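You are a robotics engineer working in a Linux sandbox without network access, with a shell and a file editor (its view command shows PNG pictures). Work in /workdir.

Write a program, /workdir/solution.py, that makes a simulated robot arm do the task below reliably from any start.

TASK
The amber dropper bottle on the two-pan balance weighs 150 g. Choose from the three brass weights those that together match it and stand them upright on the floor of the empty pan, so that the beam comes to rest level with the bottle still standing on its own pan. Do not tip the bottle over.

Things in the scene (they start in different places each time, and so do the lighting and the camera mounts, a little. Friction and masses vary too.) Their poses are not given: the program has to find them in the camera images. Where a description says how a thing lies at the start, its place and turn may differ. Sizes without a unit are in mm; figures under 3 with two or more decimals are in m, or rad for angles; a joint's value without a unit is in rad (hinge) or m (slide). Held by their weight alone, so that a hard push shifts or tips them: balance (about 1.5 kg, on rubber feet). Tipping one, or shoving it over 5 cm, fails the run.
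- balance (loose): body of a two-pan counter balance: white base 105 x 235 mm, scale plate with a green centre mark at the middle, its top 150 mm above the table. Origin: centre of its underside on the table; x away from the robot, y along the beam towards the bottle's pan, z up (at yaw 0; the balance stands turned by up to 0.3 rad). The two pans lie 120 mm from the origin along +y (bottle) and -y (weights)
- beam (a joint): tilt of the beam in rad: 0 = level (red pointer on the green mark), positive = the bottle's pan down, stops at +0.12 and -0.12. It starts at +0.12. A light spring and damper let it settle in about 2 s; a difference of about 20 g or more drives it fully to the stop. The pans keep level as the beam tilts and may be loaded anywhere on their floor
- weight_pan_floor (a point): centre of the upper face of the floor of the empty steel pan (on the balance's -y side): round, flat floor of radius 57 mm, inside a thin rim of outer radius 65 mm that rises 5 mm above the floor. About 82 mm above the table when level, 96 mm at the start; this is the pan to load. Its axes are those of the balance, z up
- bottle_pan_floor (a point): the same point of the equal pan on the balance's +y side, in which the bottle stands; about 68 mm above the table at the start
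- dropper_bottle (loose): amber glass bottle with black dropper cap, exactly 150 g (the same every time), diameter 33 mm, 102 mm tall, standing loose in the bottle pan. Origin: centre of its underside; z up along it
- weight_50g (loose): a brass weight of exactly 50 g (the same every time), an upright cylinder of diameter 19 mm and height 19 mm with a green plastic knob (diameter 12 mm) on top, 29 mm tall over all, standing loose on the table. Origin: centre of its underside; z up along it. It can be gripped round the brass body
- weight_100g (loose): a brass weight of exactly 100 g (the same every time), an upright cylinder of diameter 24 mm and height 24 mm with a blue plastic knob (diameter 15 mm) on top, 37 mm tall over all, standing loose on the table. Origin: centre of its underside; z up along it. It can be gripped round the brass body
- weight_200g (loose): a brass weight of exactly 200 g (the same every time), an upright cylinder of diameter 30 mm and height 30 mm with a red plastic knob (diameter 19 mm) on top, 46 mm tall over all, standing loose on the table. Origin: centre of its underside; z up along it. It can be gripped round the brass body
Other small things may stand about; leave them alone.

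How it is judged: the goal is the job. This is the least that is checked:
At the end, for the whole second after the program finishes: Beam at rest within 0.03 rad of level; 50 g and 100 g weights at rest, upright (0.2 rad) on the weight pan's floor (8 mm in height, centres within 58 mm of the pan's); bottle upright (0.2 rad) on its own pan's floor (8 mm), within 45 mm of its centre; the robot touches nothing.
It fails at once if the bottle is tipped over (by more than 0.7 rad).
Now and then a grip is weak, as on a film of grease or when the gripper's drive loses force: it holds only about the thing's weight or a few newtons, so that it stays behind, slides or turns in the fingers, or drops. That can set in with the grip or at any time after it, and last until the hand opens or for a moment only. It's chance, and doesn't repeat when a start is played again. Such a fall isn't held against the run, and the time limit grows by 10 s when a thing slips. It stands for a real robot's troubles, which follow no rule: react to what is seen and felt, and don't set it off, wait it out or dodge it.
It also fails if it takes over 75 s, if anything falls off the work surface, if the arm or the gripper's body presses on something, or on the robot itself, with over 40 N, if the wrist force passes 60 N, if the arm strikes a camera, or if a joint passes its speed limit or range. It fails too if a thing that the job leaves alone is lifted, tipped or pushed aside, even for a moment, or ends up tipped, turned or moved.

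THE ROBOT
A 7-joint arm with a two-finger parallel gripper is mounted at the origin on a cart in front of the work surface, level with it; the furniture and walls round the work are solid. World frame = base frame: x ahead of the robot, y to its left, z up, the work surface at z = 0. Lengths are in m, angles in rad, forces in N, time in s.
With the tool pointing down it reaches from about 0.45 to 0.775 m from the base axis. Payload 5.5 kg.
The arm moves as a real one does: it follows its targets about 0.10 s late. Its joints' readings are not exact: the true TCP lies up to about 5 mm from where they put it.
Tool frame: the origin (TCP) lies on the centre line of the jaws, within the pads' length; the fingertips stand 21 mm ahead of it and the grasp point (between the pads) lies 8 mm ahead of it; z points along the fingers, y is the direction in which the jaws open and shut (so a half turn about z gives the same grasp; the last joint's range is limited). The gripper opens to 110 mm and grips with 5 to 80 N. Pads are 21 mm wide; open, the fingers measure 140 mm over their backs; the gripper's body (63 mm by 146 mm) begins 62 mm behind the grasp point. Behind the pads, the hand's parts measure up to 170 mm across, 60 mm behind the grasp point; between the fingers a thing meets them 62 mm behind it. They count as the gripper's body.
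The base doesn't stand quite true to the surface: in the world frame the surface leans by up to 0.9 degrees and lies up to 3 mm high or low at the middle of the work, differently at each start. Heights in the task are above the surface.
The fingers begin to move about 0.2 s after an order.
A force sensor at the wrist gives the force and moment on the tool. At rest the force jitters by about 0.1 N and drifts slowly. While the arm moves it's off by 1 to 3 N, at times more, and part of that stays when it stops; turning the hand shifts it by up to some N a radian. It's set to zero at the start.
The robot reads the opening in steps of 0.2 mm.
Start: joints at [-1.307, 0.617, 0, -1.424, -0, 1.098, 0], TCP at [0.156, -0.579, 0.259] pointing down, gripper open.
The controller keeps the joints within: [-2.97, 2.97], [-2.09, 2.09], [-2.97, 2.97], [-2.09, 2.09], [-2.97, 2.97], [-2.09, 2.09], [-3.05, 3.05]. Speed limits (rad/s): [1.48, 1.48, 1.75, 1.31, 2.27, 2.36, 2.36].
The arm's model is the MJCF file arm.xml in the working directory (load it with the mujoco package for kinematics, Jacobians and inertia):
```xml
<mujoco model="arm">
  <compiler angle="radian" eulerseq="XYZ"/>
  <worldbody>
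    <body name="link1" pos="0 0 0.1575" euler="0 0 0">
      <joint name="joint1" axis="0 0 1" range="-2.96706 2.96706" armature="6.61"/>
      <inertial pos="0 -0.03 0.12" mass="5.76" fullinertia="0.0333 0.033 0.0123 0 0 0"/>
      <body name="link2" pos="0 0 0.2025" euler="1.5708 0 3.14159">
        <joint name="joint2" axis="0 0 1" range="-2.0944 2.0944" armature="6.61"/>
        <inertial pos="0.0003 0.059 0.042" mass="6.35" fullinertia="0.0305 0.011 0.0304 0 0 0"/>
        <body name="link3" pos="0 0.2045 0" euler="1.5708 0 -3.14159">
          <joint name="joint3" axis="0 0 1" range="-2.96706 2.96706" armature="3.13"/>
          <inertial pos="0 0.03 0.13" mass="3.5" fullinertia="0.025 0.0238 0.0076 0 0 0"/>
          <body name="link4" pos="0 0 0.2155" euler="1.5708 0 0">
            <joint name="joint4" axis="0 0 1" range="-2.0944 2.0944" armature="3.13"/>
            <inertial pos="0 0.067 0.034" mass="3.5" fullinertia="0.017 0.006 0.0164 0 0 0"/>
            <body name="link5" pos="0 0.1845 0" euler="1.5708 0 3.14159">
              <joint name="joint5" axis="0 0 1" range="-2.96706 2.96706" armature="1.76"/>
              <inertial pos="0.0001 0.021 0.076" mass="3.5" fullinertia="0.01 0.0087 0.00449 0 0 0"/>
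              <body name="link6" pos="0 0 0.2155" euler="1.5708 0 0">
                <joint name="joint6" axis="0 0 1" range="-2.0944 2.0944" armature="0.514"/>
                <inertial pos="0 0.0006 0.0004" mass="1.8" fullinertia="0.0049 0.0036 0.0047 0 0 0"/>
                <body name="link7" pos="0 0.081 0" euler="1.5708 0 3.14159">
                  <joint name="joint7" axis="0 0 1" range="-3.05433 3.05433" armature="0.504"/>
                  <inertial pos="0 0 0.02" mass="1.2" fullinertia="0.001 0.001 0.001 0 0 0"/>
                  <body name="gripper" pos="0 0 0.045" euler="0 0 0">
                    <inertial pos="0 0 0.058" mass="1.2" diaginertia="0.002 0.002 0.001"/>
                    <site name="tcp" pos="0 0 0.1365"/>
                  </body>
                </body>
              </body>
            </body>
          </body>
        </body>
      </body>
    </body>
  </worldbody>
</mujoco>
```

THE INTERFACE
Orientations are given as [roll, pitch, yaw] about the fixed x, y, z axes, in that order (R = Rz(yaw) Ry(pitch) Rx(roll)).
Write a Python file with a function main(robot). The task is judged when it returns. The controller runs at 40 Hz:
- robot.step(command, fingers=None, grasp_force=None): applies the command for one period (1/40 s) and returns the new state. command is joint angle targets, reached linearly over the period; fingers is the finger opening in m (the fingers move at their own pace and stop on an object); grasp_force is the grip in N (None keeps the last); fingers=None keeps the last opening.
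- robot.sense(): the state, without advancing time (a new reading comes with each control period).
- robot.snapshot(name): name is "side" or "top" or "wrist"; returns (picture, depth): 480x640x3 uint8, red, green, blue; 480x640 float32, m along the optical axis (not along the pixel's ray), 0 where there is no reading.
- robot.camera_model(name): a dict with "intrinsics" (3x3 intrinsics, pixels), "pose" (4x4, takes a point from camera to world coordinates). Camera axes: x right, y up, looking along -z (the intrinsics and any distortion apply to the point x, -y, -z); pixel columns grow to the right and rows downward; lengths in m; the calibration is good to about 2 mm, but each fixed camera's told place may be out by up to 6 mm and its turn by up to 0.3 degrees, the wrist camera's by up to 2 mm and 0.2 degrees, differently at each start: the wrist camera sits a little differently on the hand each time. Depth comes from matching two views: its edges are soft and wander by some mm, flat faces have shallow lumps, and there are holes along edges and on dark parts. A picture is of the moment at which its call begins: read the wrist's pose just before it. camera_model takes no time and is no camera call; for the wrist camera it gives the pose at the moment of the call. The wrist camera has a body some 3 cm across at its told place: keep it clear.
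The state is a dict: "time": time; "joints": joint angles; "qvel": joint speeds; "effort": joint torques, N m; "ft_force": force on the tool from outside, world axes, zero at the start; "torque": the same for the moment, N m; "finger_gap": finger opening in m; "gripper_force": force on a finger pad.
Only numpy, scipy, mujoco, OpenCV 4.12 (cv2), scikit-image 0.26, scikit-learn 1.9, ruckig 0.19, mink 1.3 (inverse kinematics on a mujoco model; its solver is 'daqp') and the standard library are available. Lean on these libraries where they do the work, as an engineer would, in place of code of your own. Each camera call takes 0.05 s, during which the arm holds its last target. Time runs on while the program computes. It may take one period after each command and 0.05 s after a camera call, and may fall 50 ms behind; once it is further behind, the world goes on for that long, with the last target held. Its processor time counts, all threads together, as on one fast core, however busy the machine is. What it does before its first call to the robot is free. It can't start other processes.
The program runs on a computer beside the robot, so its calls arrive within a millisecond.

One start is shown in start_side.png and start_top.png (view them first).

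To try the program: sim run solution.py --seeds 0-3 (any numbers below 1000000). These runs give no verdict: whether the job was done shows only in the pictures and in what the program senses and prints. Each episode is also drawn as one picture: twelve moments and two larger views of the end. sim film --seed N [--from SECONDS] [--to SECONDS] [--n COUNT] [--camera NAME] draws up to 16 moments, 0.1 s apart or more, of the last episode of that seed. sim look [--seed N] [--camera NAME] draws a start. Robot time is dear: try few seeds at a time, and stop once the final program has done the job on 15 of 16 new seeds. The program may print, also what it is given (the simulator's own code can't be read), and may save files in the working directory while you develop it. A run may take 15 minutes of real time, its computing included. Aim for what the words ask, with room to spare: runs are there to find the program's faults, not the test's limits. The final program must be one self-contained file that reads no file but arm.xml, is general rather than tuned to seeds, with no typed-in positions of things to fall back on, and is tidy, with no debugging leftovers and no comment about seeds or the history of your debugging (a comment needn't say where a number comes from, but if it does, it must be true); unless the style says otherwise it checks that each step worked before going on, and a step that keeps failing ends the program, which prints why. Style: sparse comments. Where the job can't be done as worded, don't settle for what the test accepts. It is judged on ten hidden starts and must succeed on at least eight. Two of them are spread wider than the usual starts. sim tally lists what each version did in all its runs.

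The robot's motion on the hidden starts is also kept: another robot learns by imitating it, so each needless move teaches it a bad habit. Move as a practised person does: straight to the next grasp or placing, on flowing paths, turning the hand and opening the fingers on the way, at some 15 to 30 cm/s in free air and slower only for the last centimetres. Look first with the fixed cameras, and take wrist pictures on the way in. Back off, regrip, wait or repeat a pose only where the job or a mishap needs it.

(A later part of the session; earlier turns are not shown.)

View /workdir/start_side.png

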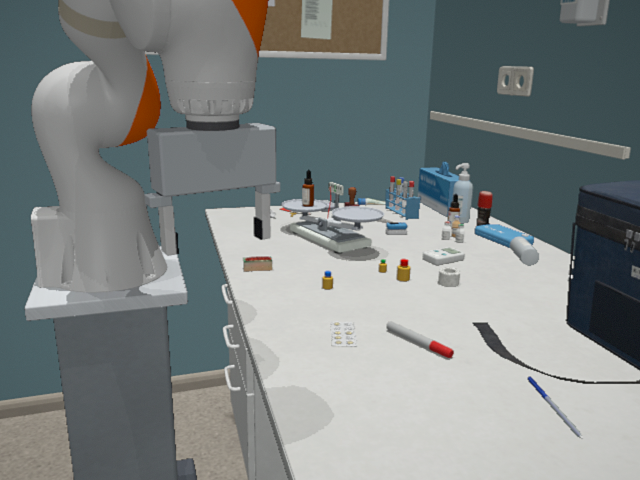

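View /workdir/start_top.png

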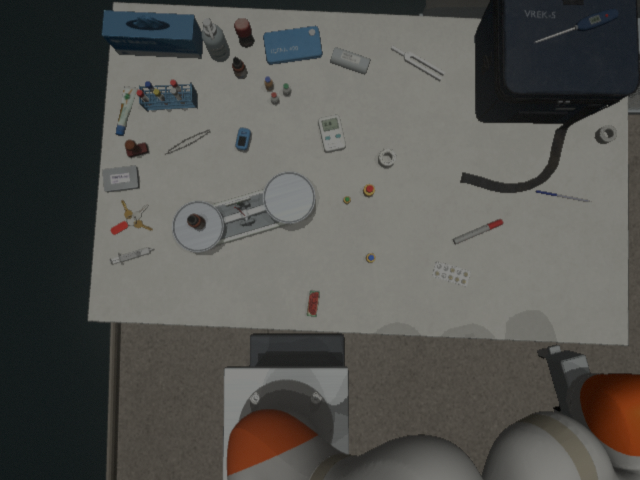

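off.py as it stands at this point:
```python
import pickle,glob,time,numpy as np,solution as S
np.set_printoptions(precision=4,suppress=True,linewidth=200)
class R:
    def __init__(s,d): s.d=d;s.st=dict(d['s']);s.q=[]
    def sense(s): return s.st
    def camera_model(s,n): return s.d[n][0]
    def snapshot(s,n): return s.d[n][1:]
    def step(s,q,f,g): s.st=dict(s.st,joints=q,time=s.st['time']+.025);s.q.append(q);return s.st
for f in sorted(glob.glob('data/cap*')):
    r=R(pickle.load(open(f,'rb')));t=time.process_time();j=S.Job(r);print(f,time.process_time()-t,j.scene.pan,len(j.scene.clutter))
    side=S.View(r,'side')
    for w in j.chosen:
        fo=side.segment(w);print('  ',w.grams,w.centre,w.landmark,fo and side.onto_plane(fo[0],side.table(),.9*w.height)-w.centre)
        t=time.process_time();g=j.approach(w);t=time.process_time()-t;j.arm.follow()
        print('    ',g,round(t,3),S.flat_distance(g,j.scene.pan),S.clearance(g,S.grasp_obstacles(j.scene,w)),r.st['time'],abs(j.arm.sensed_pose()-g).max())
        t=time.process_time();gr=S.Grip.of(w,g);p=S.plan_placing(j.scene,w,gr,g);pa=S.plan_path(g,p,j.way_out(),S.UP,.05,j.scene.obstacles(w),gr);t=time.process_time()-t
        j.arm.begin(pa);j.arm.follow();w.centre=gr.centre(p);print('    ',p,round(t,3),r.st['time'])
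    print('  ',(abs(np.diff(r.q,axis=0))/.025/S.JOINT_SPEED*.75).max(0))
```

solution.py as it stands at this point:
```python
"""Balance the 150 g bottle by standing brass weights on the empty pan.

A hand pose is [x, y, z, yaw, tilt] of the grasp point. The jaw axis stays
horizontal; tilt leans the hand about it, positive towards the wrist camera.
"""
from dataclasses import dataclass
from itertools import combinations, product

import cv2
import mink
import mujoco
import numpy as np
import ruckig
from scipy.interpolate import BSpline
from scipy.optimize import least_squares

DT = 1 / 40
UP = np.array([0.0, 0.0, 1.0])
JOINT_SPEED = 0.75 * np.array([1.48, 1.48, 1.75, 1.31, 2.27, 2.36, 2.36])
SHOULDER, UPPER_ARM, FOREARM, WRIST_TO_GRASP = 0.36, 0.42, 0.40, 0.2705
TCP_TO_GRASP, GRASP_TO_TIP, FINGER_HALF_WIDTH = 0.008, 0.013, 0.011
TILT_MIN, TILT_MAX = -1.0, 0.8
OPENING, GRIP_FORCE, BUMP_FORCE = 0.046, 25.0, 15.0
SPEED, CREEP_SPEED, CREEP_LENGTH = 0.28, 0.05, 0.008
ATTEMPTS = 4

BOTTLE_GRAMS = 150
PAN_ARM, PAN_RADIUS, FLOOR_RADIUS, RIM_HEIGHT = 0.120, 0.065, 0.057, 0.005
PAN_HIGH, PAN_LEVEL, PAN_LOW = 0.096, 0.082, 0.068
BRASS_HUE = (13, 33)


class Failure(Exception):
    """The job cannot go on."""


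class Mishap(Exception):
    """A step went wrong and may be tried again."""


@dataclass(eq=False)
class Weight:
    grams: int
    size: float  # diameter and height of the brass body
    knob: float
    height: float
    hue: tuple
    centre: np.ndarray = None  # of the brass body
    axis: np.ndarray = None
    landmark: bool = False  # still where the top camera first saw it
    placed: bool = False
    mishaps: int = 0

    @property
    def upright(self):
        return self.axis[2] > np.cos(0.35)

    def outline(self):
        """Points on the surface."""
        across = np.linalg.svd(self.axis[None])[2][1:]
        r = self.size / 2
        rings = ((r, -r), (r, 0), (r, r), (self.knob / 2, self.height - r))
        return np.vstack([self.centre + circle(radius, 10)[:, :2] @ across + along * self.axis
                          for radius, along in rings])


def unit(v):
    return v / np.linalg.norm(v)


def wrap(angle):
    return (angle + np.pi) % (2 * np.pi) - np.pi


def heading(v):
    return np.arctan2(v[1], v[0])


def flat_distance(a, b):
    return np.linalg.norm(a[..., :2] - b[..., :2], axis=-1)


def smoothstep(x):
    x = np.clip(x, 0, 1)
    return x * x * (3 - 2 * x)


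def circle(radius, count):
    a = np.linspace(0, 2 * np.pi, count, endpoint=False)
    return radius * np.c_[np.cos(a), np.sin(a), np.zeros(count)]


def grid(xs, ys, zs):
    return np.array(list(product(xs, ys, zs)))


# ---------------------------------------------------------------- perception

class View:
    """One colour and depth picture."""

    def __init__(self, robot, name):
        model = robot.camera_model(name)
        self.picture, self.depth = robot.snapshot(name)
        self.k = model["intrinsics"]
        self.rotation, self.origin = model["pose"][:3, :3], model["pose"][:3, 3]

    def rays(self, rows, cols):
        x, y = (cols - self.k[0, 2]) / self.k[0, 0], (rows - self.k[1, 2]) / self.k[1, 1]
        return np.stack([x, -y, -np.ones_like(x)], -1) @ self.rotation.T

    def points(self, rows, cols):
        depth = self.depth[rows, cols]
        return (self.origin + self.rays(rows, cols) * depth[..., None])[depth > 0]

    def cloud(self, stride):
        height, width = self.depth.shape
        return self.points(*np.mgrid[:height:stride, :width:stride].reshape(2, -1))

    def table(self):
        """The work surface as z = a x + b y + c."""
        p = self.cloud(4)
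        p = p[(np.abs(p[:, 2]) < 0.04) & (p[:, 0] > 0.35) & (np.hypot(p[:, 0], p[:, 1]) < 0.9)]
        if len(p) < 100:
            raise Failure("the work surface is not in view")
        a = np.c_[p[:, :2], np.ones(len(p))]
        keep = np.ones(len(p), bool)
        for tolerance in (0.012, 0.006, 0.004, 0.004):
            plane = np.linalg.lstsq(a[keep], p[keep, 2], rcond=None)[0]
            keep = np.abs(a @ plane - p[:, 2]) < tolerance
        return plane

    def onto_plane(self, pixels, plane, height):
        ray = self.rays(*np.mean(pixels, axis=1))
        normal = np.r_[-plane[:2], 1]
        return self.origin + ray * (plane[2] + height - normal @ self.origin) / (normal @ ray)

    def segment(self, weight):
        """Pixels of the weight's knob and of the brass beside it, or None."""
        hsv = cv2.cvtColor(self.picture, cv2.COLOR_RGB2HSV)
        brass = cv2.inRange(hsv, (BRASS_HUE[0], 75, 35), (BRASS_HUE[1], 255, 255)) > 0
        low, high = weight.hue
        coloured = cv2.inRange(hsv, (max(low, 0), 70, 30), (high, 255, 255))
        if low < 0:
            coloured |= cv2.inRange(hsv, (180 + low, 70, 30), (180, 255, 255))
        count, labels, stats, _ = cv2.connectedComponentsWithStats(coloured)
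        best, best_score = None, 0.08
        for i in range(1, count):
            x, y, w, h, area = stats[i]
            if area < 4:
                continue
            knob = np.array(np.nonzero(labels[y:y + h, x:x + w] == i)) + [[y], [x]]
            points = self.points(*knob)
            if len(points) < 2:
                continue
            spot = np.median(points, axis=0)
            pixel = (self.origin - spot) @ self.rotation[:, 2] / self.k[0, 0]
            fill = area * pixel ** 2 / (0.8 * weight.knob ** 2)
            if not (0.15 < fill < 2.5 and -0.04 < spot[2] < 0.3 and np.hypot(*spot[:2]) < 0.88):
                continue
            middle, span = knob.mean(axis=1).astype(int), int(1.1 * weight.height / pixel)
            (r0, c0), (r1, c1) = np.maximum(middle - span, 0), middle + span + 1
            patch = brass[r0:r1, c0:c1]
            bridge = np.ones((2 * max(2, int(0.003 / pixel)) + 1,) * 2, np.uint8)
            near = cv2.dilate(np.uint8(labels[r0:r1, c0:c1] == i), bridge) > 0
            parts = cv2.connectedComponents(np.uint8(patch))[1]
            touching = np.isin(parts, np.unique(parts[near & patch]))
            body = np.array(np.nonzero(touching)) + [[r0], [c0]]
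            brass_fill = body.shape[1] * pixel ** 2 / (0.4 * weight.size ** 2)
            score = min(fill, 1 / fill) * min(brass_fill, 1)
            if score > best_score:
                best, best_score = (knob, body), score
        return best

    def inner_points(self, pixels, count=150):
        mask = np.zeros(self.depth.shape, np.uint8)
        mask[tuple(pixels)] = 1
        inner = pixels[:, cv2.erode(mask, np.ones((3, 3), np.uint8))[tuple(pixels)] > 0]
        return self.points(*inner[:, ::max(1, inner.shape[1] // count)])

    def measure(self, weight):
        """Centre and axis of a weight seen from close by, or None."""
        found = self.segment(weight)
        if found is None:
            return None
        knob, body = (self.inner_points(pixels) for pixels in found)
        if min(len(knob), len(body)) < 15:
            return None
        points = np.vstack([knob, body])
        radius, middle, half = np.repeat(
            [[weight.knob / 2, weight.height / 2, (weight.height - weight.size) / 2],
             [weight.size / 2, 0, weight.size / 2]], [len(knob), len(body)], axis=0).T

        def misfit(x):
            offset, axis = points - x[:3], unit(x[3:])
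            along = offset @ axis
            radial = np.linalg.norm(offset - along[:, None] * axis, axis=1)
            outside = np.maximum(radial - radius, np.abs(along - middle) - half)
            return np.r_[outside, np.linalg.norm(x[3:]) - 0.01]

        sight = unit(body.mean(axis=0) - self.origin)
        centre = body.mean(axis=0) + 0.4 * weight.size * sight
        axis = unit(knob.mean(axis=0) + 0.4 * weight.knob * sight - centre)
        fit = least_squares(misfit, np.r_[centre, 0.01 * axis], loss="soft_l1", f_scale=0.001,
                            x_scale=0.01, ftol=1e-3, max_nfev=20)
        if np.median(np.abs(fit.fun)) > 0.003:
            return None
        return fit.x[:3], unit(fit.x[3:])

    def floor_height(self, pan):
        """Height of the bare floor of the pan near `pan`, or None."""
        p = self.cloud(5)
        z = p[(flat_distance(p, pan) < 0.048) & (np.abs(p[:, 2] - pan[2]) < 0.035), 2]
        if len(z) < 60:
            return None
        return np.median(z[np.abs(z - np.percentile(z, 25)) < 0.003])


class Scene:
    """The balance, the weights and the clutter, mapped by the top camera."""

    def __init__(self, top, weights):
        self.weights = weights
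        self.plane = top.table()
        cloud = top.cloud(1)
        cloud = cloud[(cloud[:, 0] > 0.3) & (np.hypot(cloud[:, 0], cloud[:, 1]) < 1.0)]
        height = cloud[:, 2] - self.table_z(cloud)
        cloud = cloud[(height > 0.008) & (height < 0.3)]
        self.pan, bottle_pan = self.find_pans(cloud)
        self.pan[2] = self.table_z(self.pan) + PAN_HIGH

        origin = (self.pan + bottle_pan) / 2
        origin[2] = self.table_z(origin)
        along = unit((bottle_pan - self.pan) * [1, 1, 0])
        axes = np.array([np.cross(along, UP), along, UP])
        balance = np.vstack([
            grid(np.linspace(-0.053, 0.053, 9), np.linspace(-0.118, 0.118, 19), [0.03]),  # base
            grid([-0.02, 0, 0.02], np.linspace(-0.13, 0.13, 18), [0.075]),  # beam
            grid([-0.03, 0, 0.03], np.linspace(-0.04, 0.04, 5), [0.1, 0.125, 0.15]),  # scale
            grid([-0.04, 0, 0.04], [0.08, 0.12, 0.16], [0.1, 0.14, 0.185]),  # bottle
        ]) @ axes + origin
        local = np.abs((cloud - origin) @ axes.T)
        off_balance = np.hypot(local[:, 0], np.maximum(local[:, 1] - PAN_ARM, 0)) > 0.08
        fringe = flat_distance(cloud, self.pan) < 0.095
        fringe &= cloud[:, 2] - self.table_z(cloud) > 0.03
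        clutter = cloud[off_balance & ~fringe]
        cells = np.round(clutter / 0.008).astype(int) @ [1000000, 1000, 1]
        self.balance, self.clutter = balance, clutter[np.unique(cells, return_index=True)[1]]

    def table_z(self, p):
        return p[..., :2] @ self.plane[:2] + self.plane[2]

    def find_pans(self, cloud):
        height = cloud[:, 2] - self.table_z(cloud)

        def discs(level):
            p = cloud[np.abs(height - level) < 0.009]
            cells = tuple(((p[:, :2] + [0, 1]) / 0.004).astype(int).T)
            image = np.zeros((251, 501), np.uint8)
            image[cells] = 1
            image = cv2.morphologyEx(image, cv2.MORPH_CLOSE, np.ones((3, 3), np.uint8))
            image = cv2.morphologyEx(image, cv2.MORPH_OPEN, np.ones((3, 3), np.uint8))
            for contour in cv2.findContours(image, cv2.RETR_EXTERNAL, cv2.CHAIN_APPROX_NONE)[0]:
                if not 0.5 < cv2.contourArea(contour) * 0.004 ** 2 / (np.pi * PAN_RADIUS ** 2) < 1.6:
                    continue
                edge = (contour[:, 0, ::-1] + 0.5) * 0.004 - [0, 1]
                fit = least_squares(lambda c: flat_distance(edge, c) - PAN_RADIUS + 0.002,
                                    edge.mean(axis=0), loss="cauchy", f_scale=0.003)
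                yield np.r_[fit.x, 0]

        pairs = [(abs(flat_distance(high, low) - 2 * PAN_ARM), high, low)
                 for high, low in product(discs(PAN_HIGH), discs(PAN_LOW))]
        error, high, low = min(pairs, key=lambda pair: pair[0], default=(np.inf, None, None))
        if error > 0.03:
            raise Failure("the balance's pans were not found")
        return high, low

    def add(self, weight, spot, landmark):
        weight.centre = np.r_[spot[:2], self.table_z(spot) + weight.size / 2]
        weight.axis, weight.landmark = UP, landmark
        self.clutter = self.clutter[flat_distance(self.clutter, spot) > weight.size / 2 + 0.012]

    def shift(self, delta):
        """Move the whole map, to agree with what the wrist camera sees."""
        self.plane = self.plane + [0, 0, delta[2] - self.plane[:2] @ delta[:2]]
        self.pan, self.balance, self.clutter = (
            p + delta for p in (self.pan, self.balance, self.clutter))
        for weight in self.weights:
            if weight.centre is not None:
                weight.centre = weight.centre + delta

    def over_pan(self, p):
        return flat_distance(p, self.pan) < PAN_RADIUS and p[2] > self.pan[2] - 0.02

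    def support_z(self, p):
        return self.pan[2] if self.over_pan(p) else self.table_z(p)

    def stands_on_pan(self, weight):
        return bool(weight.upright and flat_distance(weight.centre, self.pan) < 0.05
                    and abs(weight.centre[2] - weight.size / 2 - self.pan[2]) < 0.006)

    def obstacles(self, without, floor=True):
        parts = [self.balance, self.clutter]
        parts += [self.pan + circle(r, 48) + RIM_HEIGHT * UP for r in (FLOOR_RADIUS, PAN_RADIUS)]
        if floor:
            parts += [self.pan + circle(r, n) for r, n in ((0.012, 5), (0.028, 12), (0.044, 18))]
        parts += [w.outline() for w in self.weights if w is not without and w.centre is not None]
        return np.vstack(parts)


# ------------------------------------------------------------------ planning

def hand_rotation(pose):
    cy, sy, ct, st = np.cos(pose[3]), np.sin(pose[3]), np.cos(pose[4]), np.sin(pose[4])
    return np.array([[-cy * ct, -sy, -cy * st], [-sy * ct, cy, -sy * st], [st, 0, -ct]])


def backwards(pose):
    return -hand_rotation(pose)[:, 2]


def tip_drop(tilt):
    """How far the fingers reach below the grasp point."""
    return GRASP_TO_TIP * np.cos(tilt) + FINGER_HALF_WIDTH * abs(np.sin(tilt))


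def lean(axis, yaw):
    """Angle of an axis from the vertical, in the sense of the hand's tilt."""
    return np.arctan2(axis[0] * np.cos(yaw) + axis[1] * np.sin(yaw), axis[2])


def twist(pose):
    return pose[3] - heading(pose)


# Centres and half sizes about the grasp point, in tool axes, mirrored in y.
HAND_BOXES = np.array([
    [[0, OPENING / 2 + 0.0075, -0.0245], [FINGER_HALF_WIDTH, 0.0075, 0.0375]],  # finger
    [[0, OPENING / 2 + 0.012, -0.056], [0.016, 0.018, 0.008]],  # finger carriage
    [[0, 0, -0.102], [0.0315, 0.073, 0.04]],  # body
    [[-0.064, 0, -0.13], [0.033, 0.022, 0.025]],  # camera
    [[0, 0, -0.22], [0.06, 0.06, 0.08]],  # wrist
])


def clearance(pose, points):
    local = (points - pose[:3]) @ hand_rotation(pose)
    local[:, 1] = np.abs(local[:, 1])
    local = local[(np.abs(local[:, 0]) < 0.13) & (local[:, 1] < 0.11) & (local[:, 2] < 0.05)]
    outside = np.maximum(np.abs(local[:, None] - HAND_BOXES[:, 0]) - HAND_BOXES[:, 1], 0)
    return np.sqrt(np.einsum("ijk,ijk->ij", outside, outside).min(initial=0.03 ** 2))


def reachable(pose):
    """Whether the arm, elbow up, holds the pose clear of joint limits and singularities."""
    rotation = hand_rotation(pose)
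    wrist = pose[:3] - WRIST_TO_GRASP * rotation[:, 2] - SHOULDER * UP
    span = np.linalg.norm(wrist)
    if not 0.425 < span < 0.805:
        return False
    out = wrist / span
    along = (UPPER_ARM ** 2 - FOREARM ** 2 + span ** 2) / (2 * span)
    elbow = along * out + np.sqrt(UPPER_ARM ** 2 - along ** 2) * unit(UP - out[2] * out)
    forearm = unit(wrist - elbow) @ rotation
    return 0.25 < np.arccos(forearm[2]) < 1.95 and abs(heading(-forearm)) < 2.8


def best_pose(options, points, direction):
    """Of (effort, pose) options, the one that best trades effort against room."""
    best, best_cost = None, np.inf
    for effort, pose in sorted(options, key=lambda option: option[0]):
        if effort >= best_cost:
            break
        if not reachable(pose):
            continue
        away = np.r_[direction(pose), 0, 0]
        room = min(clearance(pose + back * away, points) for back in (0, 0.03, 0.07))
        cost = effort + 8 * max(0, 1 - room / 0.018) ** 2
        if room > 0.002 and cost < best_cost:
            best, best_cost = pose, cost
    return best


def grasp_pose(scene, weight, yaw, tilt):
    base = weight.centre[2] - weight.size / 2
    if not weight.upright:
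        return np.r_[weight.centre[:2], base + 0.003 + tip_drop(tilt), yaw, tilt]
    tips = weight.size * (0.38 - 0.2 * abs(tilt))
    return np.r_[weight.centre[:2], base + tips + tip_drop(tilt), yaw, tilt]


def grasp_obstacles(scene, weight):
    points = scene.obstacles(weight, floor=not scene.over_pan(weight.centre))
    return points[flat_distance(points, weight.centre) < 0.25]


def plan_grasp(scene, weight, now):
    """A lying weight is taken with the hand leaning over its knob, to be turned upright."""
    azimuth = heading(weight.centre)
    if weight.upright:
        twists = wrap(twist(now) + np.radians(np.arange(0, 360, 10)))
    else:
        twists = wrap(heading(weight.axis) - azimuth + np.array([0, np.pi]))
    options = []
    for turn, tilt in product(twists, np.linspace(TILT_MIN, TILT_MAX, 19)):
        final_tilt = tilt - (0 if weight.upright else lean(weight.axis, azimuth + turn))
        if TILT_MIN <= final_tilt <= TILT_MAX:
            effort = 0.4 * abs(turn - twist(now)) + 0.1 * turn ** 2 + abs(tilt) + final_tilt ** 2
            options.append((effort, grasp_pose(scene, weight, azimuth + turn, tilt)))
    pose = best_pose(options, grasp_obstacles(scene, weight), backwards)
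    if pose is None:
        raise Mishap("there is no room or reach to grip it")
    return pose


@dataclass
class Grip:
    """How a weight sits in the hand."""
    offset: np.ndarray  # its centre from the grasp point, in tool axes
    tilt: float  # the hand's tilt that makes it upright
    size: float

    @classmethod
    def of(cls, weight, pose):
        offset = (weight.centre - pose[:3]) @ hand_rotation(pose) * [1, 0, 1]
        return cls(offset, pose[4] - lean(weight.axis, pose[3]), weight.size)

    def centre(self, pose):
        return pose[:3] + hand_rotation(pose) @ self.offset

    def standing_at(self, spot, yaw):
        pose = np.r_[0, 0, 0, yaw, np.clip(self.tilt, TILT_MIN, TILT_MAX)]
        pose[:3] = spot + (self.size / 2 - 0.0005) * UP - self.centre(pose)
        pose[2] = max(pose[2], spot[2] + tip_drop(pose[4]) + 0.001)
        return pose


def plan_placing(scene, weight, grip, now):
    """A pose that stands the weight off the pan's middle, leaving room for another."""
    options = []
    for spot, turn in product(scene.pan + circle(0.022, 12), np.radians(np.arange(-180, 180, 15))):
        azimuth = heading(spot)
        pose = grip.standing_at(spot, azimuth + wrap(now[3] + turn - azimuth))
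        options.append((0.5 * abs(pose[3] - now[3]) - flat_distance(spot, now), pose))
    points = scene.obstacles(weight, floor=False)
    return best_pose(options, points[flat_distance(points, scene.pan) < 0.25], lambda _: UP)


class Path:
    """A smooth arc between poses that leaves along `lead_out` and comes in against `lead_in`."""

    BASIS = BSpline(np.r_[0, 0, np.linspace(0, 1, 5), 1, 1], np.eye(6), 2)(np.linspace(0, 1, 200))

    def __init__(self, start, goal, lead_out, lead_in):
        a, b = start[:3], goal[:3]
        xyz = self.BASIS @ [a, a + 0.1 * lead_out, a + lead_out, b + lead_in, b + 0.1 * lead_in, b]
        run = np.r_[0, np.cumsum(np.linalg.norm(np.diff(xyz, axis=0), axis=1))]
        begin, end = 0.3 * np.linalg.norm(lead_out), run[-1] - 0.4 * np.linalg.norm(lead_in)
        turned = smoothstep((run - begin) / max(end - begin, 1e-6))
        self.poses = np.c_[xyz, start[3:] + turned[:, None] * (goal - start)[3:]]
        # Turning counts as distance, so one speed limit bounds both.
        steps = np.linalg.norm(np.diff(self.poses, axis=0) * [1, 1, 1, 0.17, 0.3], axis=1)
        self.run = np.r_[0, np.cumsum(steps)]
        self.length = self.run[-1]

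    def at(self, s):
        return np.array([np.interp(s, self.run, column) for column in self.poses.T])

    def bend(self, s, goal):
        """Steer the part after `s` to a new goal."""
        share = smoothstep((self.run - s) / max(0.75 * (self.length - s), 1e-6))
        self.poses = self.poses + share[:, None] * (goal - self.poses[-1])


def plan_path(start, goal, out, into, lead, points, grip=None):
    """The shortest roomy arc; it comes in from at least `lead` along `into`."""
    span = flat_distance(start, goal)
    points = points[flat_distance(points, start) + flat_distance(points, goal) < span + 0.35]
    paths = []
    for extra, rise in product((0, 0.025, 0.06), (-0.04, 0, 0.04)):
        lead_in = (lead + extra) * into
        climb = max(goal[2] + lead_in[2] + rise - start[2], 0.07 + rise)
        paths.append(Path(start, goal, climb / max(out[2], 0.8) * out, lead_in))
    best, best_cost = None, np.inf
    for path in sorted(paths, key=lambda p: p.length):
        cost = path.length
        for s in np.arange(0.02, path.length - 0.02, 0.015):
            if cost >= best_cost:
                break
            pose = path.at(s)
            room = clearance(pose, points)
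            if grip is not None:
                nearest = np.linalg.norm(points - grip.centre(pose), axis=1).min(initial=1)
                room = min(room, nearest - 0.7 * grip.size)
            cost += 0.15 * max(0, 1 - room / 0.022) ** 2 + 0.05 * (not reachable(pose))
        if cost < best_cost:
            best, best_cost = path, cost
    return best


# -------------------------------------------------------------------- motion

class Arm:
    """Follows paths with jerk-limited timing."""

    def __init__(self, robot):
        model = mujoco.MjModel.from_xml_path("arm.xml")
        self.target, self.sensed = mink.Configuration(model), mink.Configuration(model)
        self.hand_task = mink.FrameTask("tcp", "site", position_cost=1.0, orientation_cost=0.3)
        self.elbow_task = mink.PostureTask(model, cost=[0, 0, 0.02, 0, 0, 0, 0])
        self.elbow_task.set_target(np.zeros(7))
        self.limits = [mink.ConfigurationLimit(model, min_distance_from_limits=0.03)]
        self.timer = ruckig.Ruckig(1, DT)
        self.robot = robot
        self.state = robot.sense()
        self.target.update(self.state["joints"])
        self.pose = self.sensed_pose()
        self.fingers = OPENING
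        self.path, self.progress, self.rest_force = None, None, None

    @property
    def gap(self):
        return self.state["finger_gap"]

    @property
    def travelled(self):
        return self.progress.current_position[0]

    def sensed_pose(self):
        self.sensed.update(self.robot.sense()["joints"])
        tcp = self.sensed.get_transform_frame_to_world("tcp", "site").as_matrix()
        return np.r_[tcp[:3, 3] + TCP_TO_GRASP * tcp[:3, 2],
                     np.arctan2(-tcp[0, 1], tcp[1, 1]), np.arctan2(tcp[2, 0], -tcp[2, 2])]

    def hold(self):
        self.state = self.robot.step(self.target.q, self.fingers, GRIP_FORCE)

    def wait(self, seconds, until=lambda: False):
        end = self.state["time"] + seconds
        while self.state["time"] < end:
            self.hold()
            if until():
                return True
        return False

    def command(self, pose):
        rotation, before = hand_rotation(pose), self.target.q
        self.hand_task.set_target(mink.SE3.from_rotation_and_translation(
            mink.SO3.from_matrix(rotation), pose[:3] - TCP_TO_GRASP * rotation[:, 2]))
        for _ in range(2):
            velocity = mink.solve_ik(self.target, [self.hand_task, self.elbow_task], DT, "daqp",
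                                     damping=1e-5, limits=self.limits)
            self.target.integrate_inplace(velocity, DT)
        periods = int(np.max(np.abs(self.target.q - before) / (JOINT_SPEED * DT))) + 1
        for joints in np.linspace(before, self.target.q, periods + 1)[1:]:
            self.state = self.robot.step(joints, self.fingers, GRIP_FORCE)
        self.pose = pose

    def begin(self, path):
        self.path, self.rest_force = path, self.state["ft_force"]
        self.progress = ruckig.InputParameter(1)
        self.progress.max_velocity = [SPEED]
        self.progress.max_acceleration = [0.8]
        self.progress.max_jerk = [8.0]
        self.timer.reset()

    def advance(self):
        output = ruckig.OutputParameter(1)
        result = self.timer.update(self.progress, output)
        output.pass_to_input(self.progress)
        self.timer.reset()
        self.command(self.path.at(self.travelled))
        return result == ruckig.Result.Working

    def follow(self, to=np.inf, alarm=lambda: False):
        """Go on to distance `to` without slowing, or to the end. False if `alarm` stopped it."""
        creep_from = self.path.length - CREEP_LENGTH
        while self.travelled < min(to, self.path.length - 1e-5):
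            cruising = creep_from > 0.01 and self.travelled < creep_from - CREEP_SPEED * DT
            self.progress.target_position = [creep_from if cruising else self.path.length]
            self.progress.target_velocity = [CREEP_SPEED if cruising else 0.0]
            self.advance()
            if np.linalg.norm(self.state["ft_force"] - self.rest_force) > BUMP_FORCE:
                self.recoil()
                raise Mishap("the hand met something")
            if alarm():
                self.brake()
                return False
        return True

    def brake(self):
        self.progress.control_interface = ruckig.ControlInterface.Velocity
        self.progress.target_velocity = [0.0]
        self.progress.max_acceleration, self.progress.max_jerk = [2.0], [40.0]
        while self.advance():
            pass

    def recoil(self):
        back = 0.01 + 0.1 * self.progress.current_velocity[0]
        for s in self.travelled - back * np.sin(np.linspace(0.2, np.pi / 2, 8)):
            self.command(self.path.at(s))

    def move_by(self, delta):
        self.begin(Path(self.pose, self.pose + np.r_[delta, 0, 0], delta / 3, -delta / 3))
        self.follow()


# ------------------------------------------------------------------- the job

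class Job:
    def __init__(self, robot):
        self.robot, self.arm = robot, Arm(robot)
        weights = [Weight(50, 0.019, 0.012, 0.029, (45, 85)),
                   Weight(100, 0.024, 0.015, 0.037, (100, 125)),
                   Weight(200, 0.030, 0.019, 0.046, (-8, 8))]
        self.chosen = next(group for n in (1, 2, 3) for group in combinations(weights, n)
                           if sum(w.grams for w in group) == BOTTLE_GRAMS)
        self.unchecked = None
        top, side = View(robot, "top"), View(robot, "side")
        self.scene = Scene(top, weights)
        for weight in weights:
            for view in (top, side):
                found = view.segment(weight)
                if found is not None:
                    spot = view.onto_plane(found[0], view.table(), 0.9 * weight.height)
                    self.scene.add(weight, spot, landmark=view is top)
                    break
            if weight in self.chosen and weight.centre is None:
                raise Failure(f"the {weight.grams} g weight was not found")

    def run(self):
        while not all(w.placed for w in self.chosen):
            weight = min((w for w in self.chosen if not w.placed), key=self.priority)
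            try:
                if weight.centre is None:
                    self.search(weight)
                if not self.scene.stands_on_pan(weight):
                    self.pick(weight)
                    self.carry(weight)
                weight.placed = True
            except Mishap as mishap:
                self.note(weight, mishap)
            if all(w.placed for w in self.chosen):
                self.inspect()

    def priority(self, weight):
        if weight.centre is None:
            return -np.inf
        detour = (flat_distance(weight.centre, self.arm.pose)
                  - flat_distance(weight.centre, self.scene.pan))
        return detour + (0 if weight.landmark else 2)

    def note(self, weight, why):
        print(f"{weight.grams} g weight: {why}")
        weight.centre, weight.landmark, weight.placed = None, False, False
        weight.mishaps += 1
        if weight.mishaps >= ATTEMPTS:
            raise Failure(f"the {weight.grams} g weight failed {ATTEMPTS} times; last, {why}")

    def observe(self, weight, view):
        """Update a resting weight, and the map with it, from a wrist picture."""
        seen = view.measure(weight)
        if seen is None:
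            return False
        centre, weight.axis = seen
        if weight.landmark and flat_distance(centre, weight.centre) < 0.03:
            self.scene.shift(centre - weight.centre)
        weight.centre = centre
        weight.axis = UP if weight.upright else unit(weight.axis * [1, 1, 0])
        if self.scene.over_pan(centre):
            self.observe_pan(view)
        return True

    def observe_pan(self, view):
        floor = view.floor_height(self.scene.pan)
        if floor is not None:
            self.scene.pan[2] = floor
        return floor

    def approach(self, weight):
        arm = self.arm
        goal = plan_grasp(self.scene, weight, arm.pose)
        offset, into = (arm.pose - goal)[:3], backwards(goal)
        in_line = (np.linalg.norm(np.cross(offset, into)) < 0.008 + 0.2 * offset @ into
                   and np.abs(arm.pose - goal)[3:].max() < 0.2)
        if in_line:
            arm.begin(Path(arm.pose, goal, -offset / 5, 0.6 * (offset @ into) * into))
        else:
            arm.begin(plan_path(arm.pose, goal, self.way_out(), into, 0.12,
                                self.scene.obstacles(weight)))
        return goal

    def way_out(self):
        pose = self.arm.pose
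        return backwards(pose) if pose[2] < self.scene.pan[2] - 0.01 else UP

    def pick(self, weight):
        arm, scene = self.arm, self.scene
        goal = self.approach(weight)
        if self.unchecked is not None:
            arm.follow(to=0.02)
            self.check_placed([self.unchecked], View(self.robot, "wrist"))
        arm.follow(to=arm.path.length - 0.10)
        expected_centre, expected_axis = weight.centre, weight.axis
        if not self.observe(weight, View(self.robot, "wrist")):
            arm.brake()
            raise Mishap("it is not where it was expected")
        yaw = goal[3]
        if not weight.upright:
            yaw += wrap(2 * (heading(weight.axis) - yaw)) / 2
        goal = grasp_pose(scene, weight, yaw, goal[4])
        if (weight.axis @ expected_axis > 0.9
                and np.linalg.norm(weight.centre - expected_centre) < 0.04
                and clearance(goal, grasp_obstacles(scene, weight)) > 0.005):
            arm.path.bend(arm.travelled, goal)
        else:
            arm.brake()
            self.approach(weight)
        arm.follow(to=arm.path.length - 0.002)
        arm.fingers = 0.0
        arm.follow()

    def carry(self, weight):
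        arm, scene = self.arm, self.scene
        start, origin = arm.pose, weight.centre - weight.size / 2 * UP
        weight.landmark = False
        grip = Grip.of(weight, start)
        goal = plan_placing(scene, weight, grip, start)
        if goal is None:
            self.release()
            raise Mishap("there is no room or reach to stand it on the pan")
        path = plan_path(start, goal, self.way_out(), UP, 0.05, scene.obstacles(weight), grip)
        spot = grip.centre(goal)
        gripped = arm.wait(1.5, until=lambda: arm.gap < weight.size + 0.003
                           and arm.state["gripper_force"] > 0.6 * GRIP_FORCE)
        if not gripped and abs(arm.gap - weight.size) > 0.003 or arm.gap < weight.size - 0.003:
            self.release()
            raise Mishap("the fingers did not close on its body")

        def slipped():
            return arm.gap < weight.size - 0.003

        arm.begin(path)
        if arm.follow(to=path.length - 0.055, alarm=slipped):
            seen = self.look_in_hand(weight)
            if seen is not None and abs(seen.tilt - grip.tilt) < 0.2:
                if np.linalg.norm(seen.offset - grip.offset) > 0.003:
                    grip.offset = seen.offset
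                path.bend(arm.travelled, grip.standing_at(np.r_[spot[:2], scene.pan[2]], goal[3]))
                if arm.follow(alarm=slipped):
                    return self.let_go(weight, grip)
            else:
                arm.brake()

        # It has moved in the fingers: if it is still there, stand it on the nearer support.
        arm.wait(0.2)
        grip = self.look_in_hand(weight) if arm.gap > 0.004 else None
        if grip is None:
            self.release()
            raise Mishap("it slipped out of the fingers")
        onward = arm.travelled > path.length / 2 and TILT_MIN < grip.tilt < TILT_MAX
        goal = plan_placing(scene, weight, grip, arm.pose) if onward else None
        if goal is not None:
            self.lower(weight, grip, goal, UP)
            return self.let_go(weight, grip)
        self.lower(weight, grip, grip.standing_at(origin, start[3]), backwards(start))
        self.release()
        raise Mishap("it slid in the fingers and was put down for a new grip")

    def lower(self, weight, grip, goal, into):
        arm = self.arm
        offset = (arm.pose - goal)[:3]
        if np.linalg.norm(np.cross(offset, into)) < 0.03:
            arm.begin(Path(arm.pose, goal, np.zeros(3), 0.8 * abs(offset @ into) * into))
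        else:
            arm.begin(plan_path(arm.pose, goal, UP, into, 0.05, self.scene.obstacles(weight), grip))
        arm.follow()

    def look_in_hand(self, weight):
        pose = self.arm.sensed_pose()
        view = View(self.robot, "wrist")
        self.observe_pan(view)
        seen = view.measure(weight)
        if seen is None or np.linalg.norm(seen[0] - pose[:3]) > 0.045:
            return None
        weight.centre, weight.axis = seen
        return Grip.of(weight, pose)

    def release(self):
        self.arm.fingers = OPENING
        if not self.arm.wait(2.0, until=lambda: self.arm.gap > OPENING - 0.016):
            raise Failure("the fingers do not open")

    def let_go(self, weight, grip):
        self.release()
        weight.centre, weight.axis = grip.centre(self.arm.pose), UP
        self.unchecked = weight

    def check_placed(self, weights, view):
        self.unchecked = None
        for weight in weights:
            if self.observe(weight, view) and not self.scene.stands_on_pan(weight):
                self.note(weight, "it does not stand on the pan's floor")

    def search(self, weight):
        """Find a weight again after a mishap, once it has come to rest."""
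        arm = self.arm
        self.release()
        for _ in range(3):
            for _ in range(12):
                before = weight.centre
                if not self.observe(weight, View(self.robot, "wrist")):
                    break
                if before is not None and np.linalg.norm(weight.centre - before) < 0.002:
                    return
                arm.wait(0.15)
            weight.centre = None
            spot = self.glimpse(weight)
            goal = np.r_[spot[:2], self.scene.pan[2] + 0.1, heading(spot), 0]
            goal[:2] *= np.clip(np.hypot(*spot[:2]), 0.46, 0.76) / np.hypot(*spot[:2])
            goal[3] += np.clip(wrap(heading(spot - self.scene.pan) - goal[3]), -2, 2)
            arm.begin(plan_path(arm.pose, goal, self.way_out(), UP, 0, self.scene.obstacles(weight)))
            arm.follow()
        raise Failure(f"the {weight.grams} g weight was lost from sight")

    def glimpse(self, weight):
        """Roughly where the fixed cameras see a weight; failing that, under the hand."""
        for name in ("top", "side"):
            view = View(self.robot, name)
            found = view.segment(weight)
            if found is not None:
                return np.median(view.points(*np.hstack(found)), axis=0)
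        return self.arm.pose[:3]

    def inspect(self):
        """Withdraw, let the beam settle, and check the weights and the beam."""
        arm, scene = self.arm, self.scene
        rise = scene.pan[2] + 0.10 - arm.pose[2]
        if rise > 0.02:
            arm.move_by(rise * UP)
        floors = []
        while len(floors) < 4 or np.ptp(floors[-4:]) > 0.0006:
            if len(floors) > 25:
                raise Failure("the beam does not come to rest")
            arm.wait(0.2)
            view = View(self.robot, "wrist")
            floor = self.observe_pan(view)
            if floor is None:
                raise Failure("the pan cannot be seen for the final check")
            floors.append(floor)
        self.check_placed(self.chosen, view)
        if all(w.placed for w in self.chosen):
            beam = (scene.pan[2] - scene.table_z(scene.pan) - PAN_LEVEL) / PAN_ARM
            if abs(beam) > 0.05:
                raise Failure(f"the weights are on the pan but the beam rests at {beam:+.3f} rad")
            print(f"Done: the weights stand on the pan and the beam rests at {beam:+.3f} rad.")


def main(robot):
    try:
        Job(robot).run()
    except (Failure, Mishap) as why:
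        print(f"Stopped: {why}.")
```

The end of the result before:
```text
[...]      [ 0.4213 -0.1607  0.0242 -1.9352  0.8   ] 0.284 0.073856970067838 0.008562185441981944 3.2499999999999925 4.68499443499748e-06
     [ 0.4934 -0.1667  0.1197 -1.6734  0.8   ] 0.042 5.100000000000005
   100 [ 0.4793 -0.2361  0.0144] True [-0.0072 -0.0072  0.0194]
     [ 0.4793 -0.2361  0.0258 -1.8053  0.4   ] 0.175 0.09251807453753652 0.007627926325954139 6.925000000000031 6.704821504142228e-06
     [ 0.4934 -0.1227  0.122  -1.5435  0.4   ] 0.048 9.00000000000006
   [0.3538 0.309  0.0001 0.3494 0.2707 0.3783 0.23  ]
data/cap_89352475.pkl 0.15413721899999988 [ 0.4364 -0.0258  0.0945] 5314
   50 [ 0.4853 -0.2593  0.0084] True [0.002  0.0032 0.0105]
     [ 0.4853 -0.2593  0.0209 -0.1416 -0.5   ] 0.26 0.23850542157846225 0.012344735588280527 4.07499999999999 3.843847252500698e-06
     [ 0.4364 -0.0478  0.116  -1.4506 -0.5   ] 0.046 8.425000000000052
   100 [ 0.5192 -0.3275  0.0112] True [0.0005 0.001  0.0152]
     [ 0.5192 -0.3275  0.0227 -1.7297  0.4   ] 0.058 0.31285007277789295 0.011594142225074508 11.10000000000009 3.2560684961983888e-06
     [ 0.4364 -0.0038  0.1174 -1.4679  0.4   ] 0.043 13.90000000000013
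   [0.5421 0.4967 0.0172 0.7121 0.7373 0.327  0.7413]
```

```bash
cd /workdir; python - <<'E'
s=open('solution.py').read()
s=s.replace("""        self.plane = top.table()
        cloud = top.cloud(1)
        cloud = cloud[(cloud[:, 0] > 0.3)""","""        top.depth = cv2.medianBlur(top.depth, 5)
        self.plane = top.table()
        cloud = top.cloud(1)
        cloud = cloud[(cloud[:, 0] > 0.25)""")
s=s.replace("(height > 0.008) & (height < 0.3)","(height > 0.008) & (height < 0.21)")
s=s.replace("(p[:, 0] > 0.35)","(p[:, 0] > 0.3)")
open('solution.py','w').write(s)
E
python off.py
```

```text
data/cap_79425866.pkl 0.33750023500000004 [0.6207 0.0554 0.0996] 3277
   50 [ 0.5463 -0.1853  0.0135] True [-0.0004 -0.0009  0.0183]
     [ 0.5463 -0.1853  0.0243 -0.327   0.    ] 0.079 0.25193931532740255 0.03 3.5249999999999915 4.0692790427565573e-07
     [ 0.6427  0.0554  0.1193 -0.0652  0.    ] 0.081 5.750000000000014
   100 [ 0.3416 -0.4045  0.0177] True [-0.0002 -0.0009  0.0221]
     [ 0.3416 -0.4045  0.0278 -1.0207  0.    ] 0.028 0.5379839417829089 0.03 9.150000000000063 1.9601842776023615e-07
     [ 0.6097  0.0744  0.1212 -1.0207  0.    ] 0.089 12.350000000000108
   [0.3795 0.3666 0.     0.453  0.0002 0.2208 0.238 ]
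data/cap_80100958.pkl 0.2581795119999999 [ 0.6027 -0.1059  0.099 ] 3021
   50 [ 0.3482 -0.3707  0.006 ] True [-0.0075  0.0001  0.0177]
     [ 0.3482 -0.3707  0.0168 -0.8167  0.    ] 0.079 0.36732572654920514 0.03 2.6499999999999946 9.858036566223749e-08
     [ 0.5917 -0.0868  0.1187 -1.0785  0.    ] 0.085 5.2750000000000075
   100 [ 0.525  -0.1512  0.0135] True [-0.0074  0.0001  0.0214]
     [ 0.525  -0.1512  0.0249  0.3576 -0.4   ] 0.071 0.08994031064817165 0.021088432779215897 8.550000000000054 9.181083455295225e-08
     [ 0.6247 -0.1059  0.1219  0.0958 -0.4   ] 0.086 10.800000000000086
   [0.3601 0.4736 0.0011 0.5153 0.5411 0.3519 0.7425]
data/cap_85324159.pkl 0.17428454600000043 [ 0.6453 -0.0481  0.0908] 3284
   50 [ 0.6381 -0.298   0.001 ] True [-0.0024  0.0005  0.0254]
     [ 0.6381 -0.298   0.0117 -0.4369  0.    ] 0.048 0.25002905456718866 0.03 3.5499999999999914 1.2212195424701755e-07
     [ 0.6262 -0.0371  0.1106 -0.4369  0.    ] 0.099 5.800000000000015
   100 [ 0.4655 -0.3447  0.0031] True [-0.0032 -0.003   0.0297]
     [ 0.4655 -0.3447  0.0132 -1.0151  0.    ] 0.016 0.3468313111736152 0.03 8.850000000000058 8.237494968955927e-08
     [ 0.6563 -0.0671  0.1125 -1.0151  0.    ] 0.053 11.350000000000094
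   [0.3142 0.3576 0.     0.4072 0.0002 0.1975 0.1971]
data/cap_88033242.pkl 0.15449451099999978 [0.5607 0.0413 0.0913] 3168
   50 [ 0.5046 -0.3092  0.0063] True [ 0.001  -0.0105  0.0243]
     [ 0.5046 -0.3092  0.017  -0.5498  0.    ] 0.047 0.35492080689325306 0.03 3.124999999999993 7.439803389325261e-07
     [ 0.5416  0.0523  0.1111 -0.5498  0.    ] 0.116 5.675000000000013
   100 [ 0.5627 -0.3473  0.0081] True [-0.0007 -0.0132  0.0289]
     [ 0.5627 -0.3473  0.0183 -1.199   0.    ] 0.016 0.3886133941348687 0.03 8.425000000000052 4.848919247249506e-06
     [ 0.5717  0.0222  0.113  -1.199   0.    ] 0.052 11.000000000000089
   [0.3538 0.3493 0.     0.3758 0.0002 0.2064 0.2218]
data/cap_88252102.pkl 0.16982761099999966 [0.497  0.0372 0.1026] 3200
   50 [ 0.5324 -0.22    0.0131] True [-0.0035  0.0033  0.0144]
     [ 0.5324 -0.22    0.0238 -0.3918  0.    ] 0.048 0.25957362246391286 0.03 3.399999999999992 6.962602106044824e-07
     [ 0.4779  0.0482  0.1223 -0.3918  0.    ] 0.107 5.900000000000016
   100 [ 0.3328 -0.4064  0.0125] True [-0.0032  0.0012  0.0178]
     [ 0.3328 -0.4064  0.0227 -1.3768  0.    ] 0.018 0.47292347019790854 0.03 9.050000000000061 5.088460891776447e-07
     [ 0.508   0.0181  0.1242 -1.115   0.    ] 0.053 12.50000000000011
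   [0.4043 0.3846 0.0001 0.3465 0.0002 0.2245 0.2397]
data/cap_88608610.pkl 0.15786836100000023 [0.6152 0.0943 0.0971] 3103
   50 [ 0.4392 -0.3089  0.0118] True [ 0.0069 -0.0124  0.0121]
     [ 0.4392 -0.3089  0.0226 -0.6129  0.    ] 0.048 0.4399120059817914 0.020410099782109444 2.9749999999999934 1.1966033408930543e-07
     [ 0.5961  0.1053  0.1168 -0.6129  0.    ] 0.106 5.925000000000017
   100 [ 0.5931 -0.1966  0.0126] True [ 0.0061 -0.0169  0.0165]
     [ 0.5931 -0.1966  0.0227 -1.1078  0.    ] 0.015 0.29174835734871685 0.03 8.32500000000005 5.994143212208203e-06
     [ 0.6262  0.0752  0.1187 -1.1078  0.    ] 0.056 10.500000000000082
   [0.36   0.3594 0.     0.3576 0.0002 0.2171 0.2258]
data/cap_89236425.pkl 0.16582329500000004 [ 0.4932 -0.1446  0.0989] 3129
   50 [ 0.4213 -0.1607  0.0124] True [-0.0078 -0.0066  0.0154]
     [ 0.4213 -0.1607  0.0245  0.8574 -0.7   ] 0.273 0.07367004450524114 0.015320033352502718 4.124999999999991 3.708806509995777e-07
     [ 0.4822 -0.1637  0.12    1.1192 -0.7   ] 0.033 5.950000000000017
   100 [ 0.4793 -0.2361  0.0142] True [-0.0073 -0.0073  0.0196]
     [ 0.4793 -0.2361  0.0244  0.4651 -0.8   ] 0.071 0.09254187763692016 0.0175772981153427 8.050000000000047 6.312916855932826e-11
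     [ 0.4822 -0.1637  0.1207  0.9886 -0.8   ] 0.051 10.500000000000082
   [0.394  0.3996 0.0002 0.628  0.6712 0.2858 0.7405]
data/cap_89352475.pkl 0.1885213480000001 [ 0.4364 -0.0263  0.0943] 3442
   50 [ 0.4853 -0.2593  0.0083] True [0.002  0.0033 0.0105]
     [ 0.4853 -0.2593  0.019  -0.4907  0.    ] 0.063 0.2380798792580206 0.03 3.1999999999999926 1.209265153671868e-07
     [ 0.4555 -0.0373  0.1141 -0.4907  0.    ] 0.046 5.300000000000008
   100 [ 0.5193 -0.3276  0.0111] True [0.0005 0.0012 0.0153]
     [ 0.5193 -0.3276  0.0212 -0.9718  0.    ] 0.014 0.31243478703516825 0.03 8.050000000000047 1.1418803579112125e-06
     [ 0.4254 -0.0072  0.116  -0.9718  0.    ] 0.047 10.650000000000084
   [0.4008 0.3893 0.0001 0.4564 0.0002 0.2506 0.2514]
```

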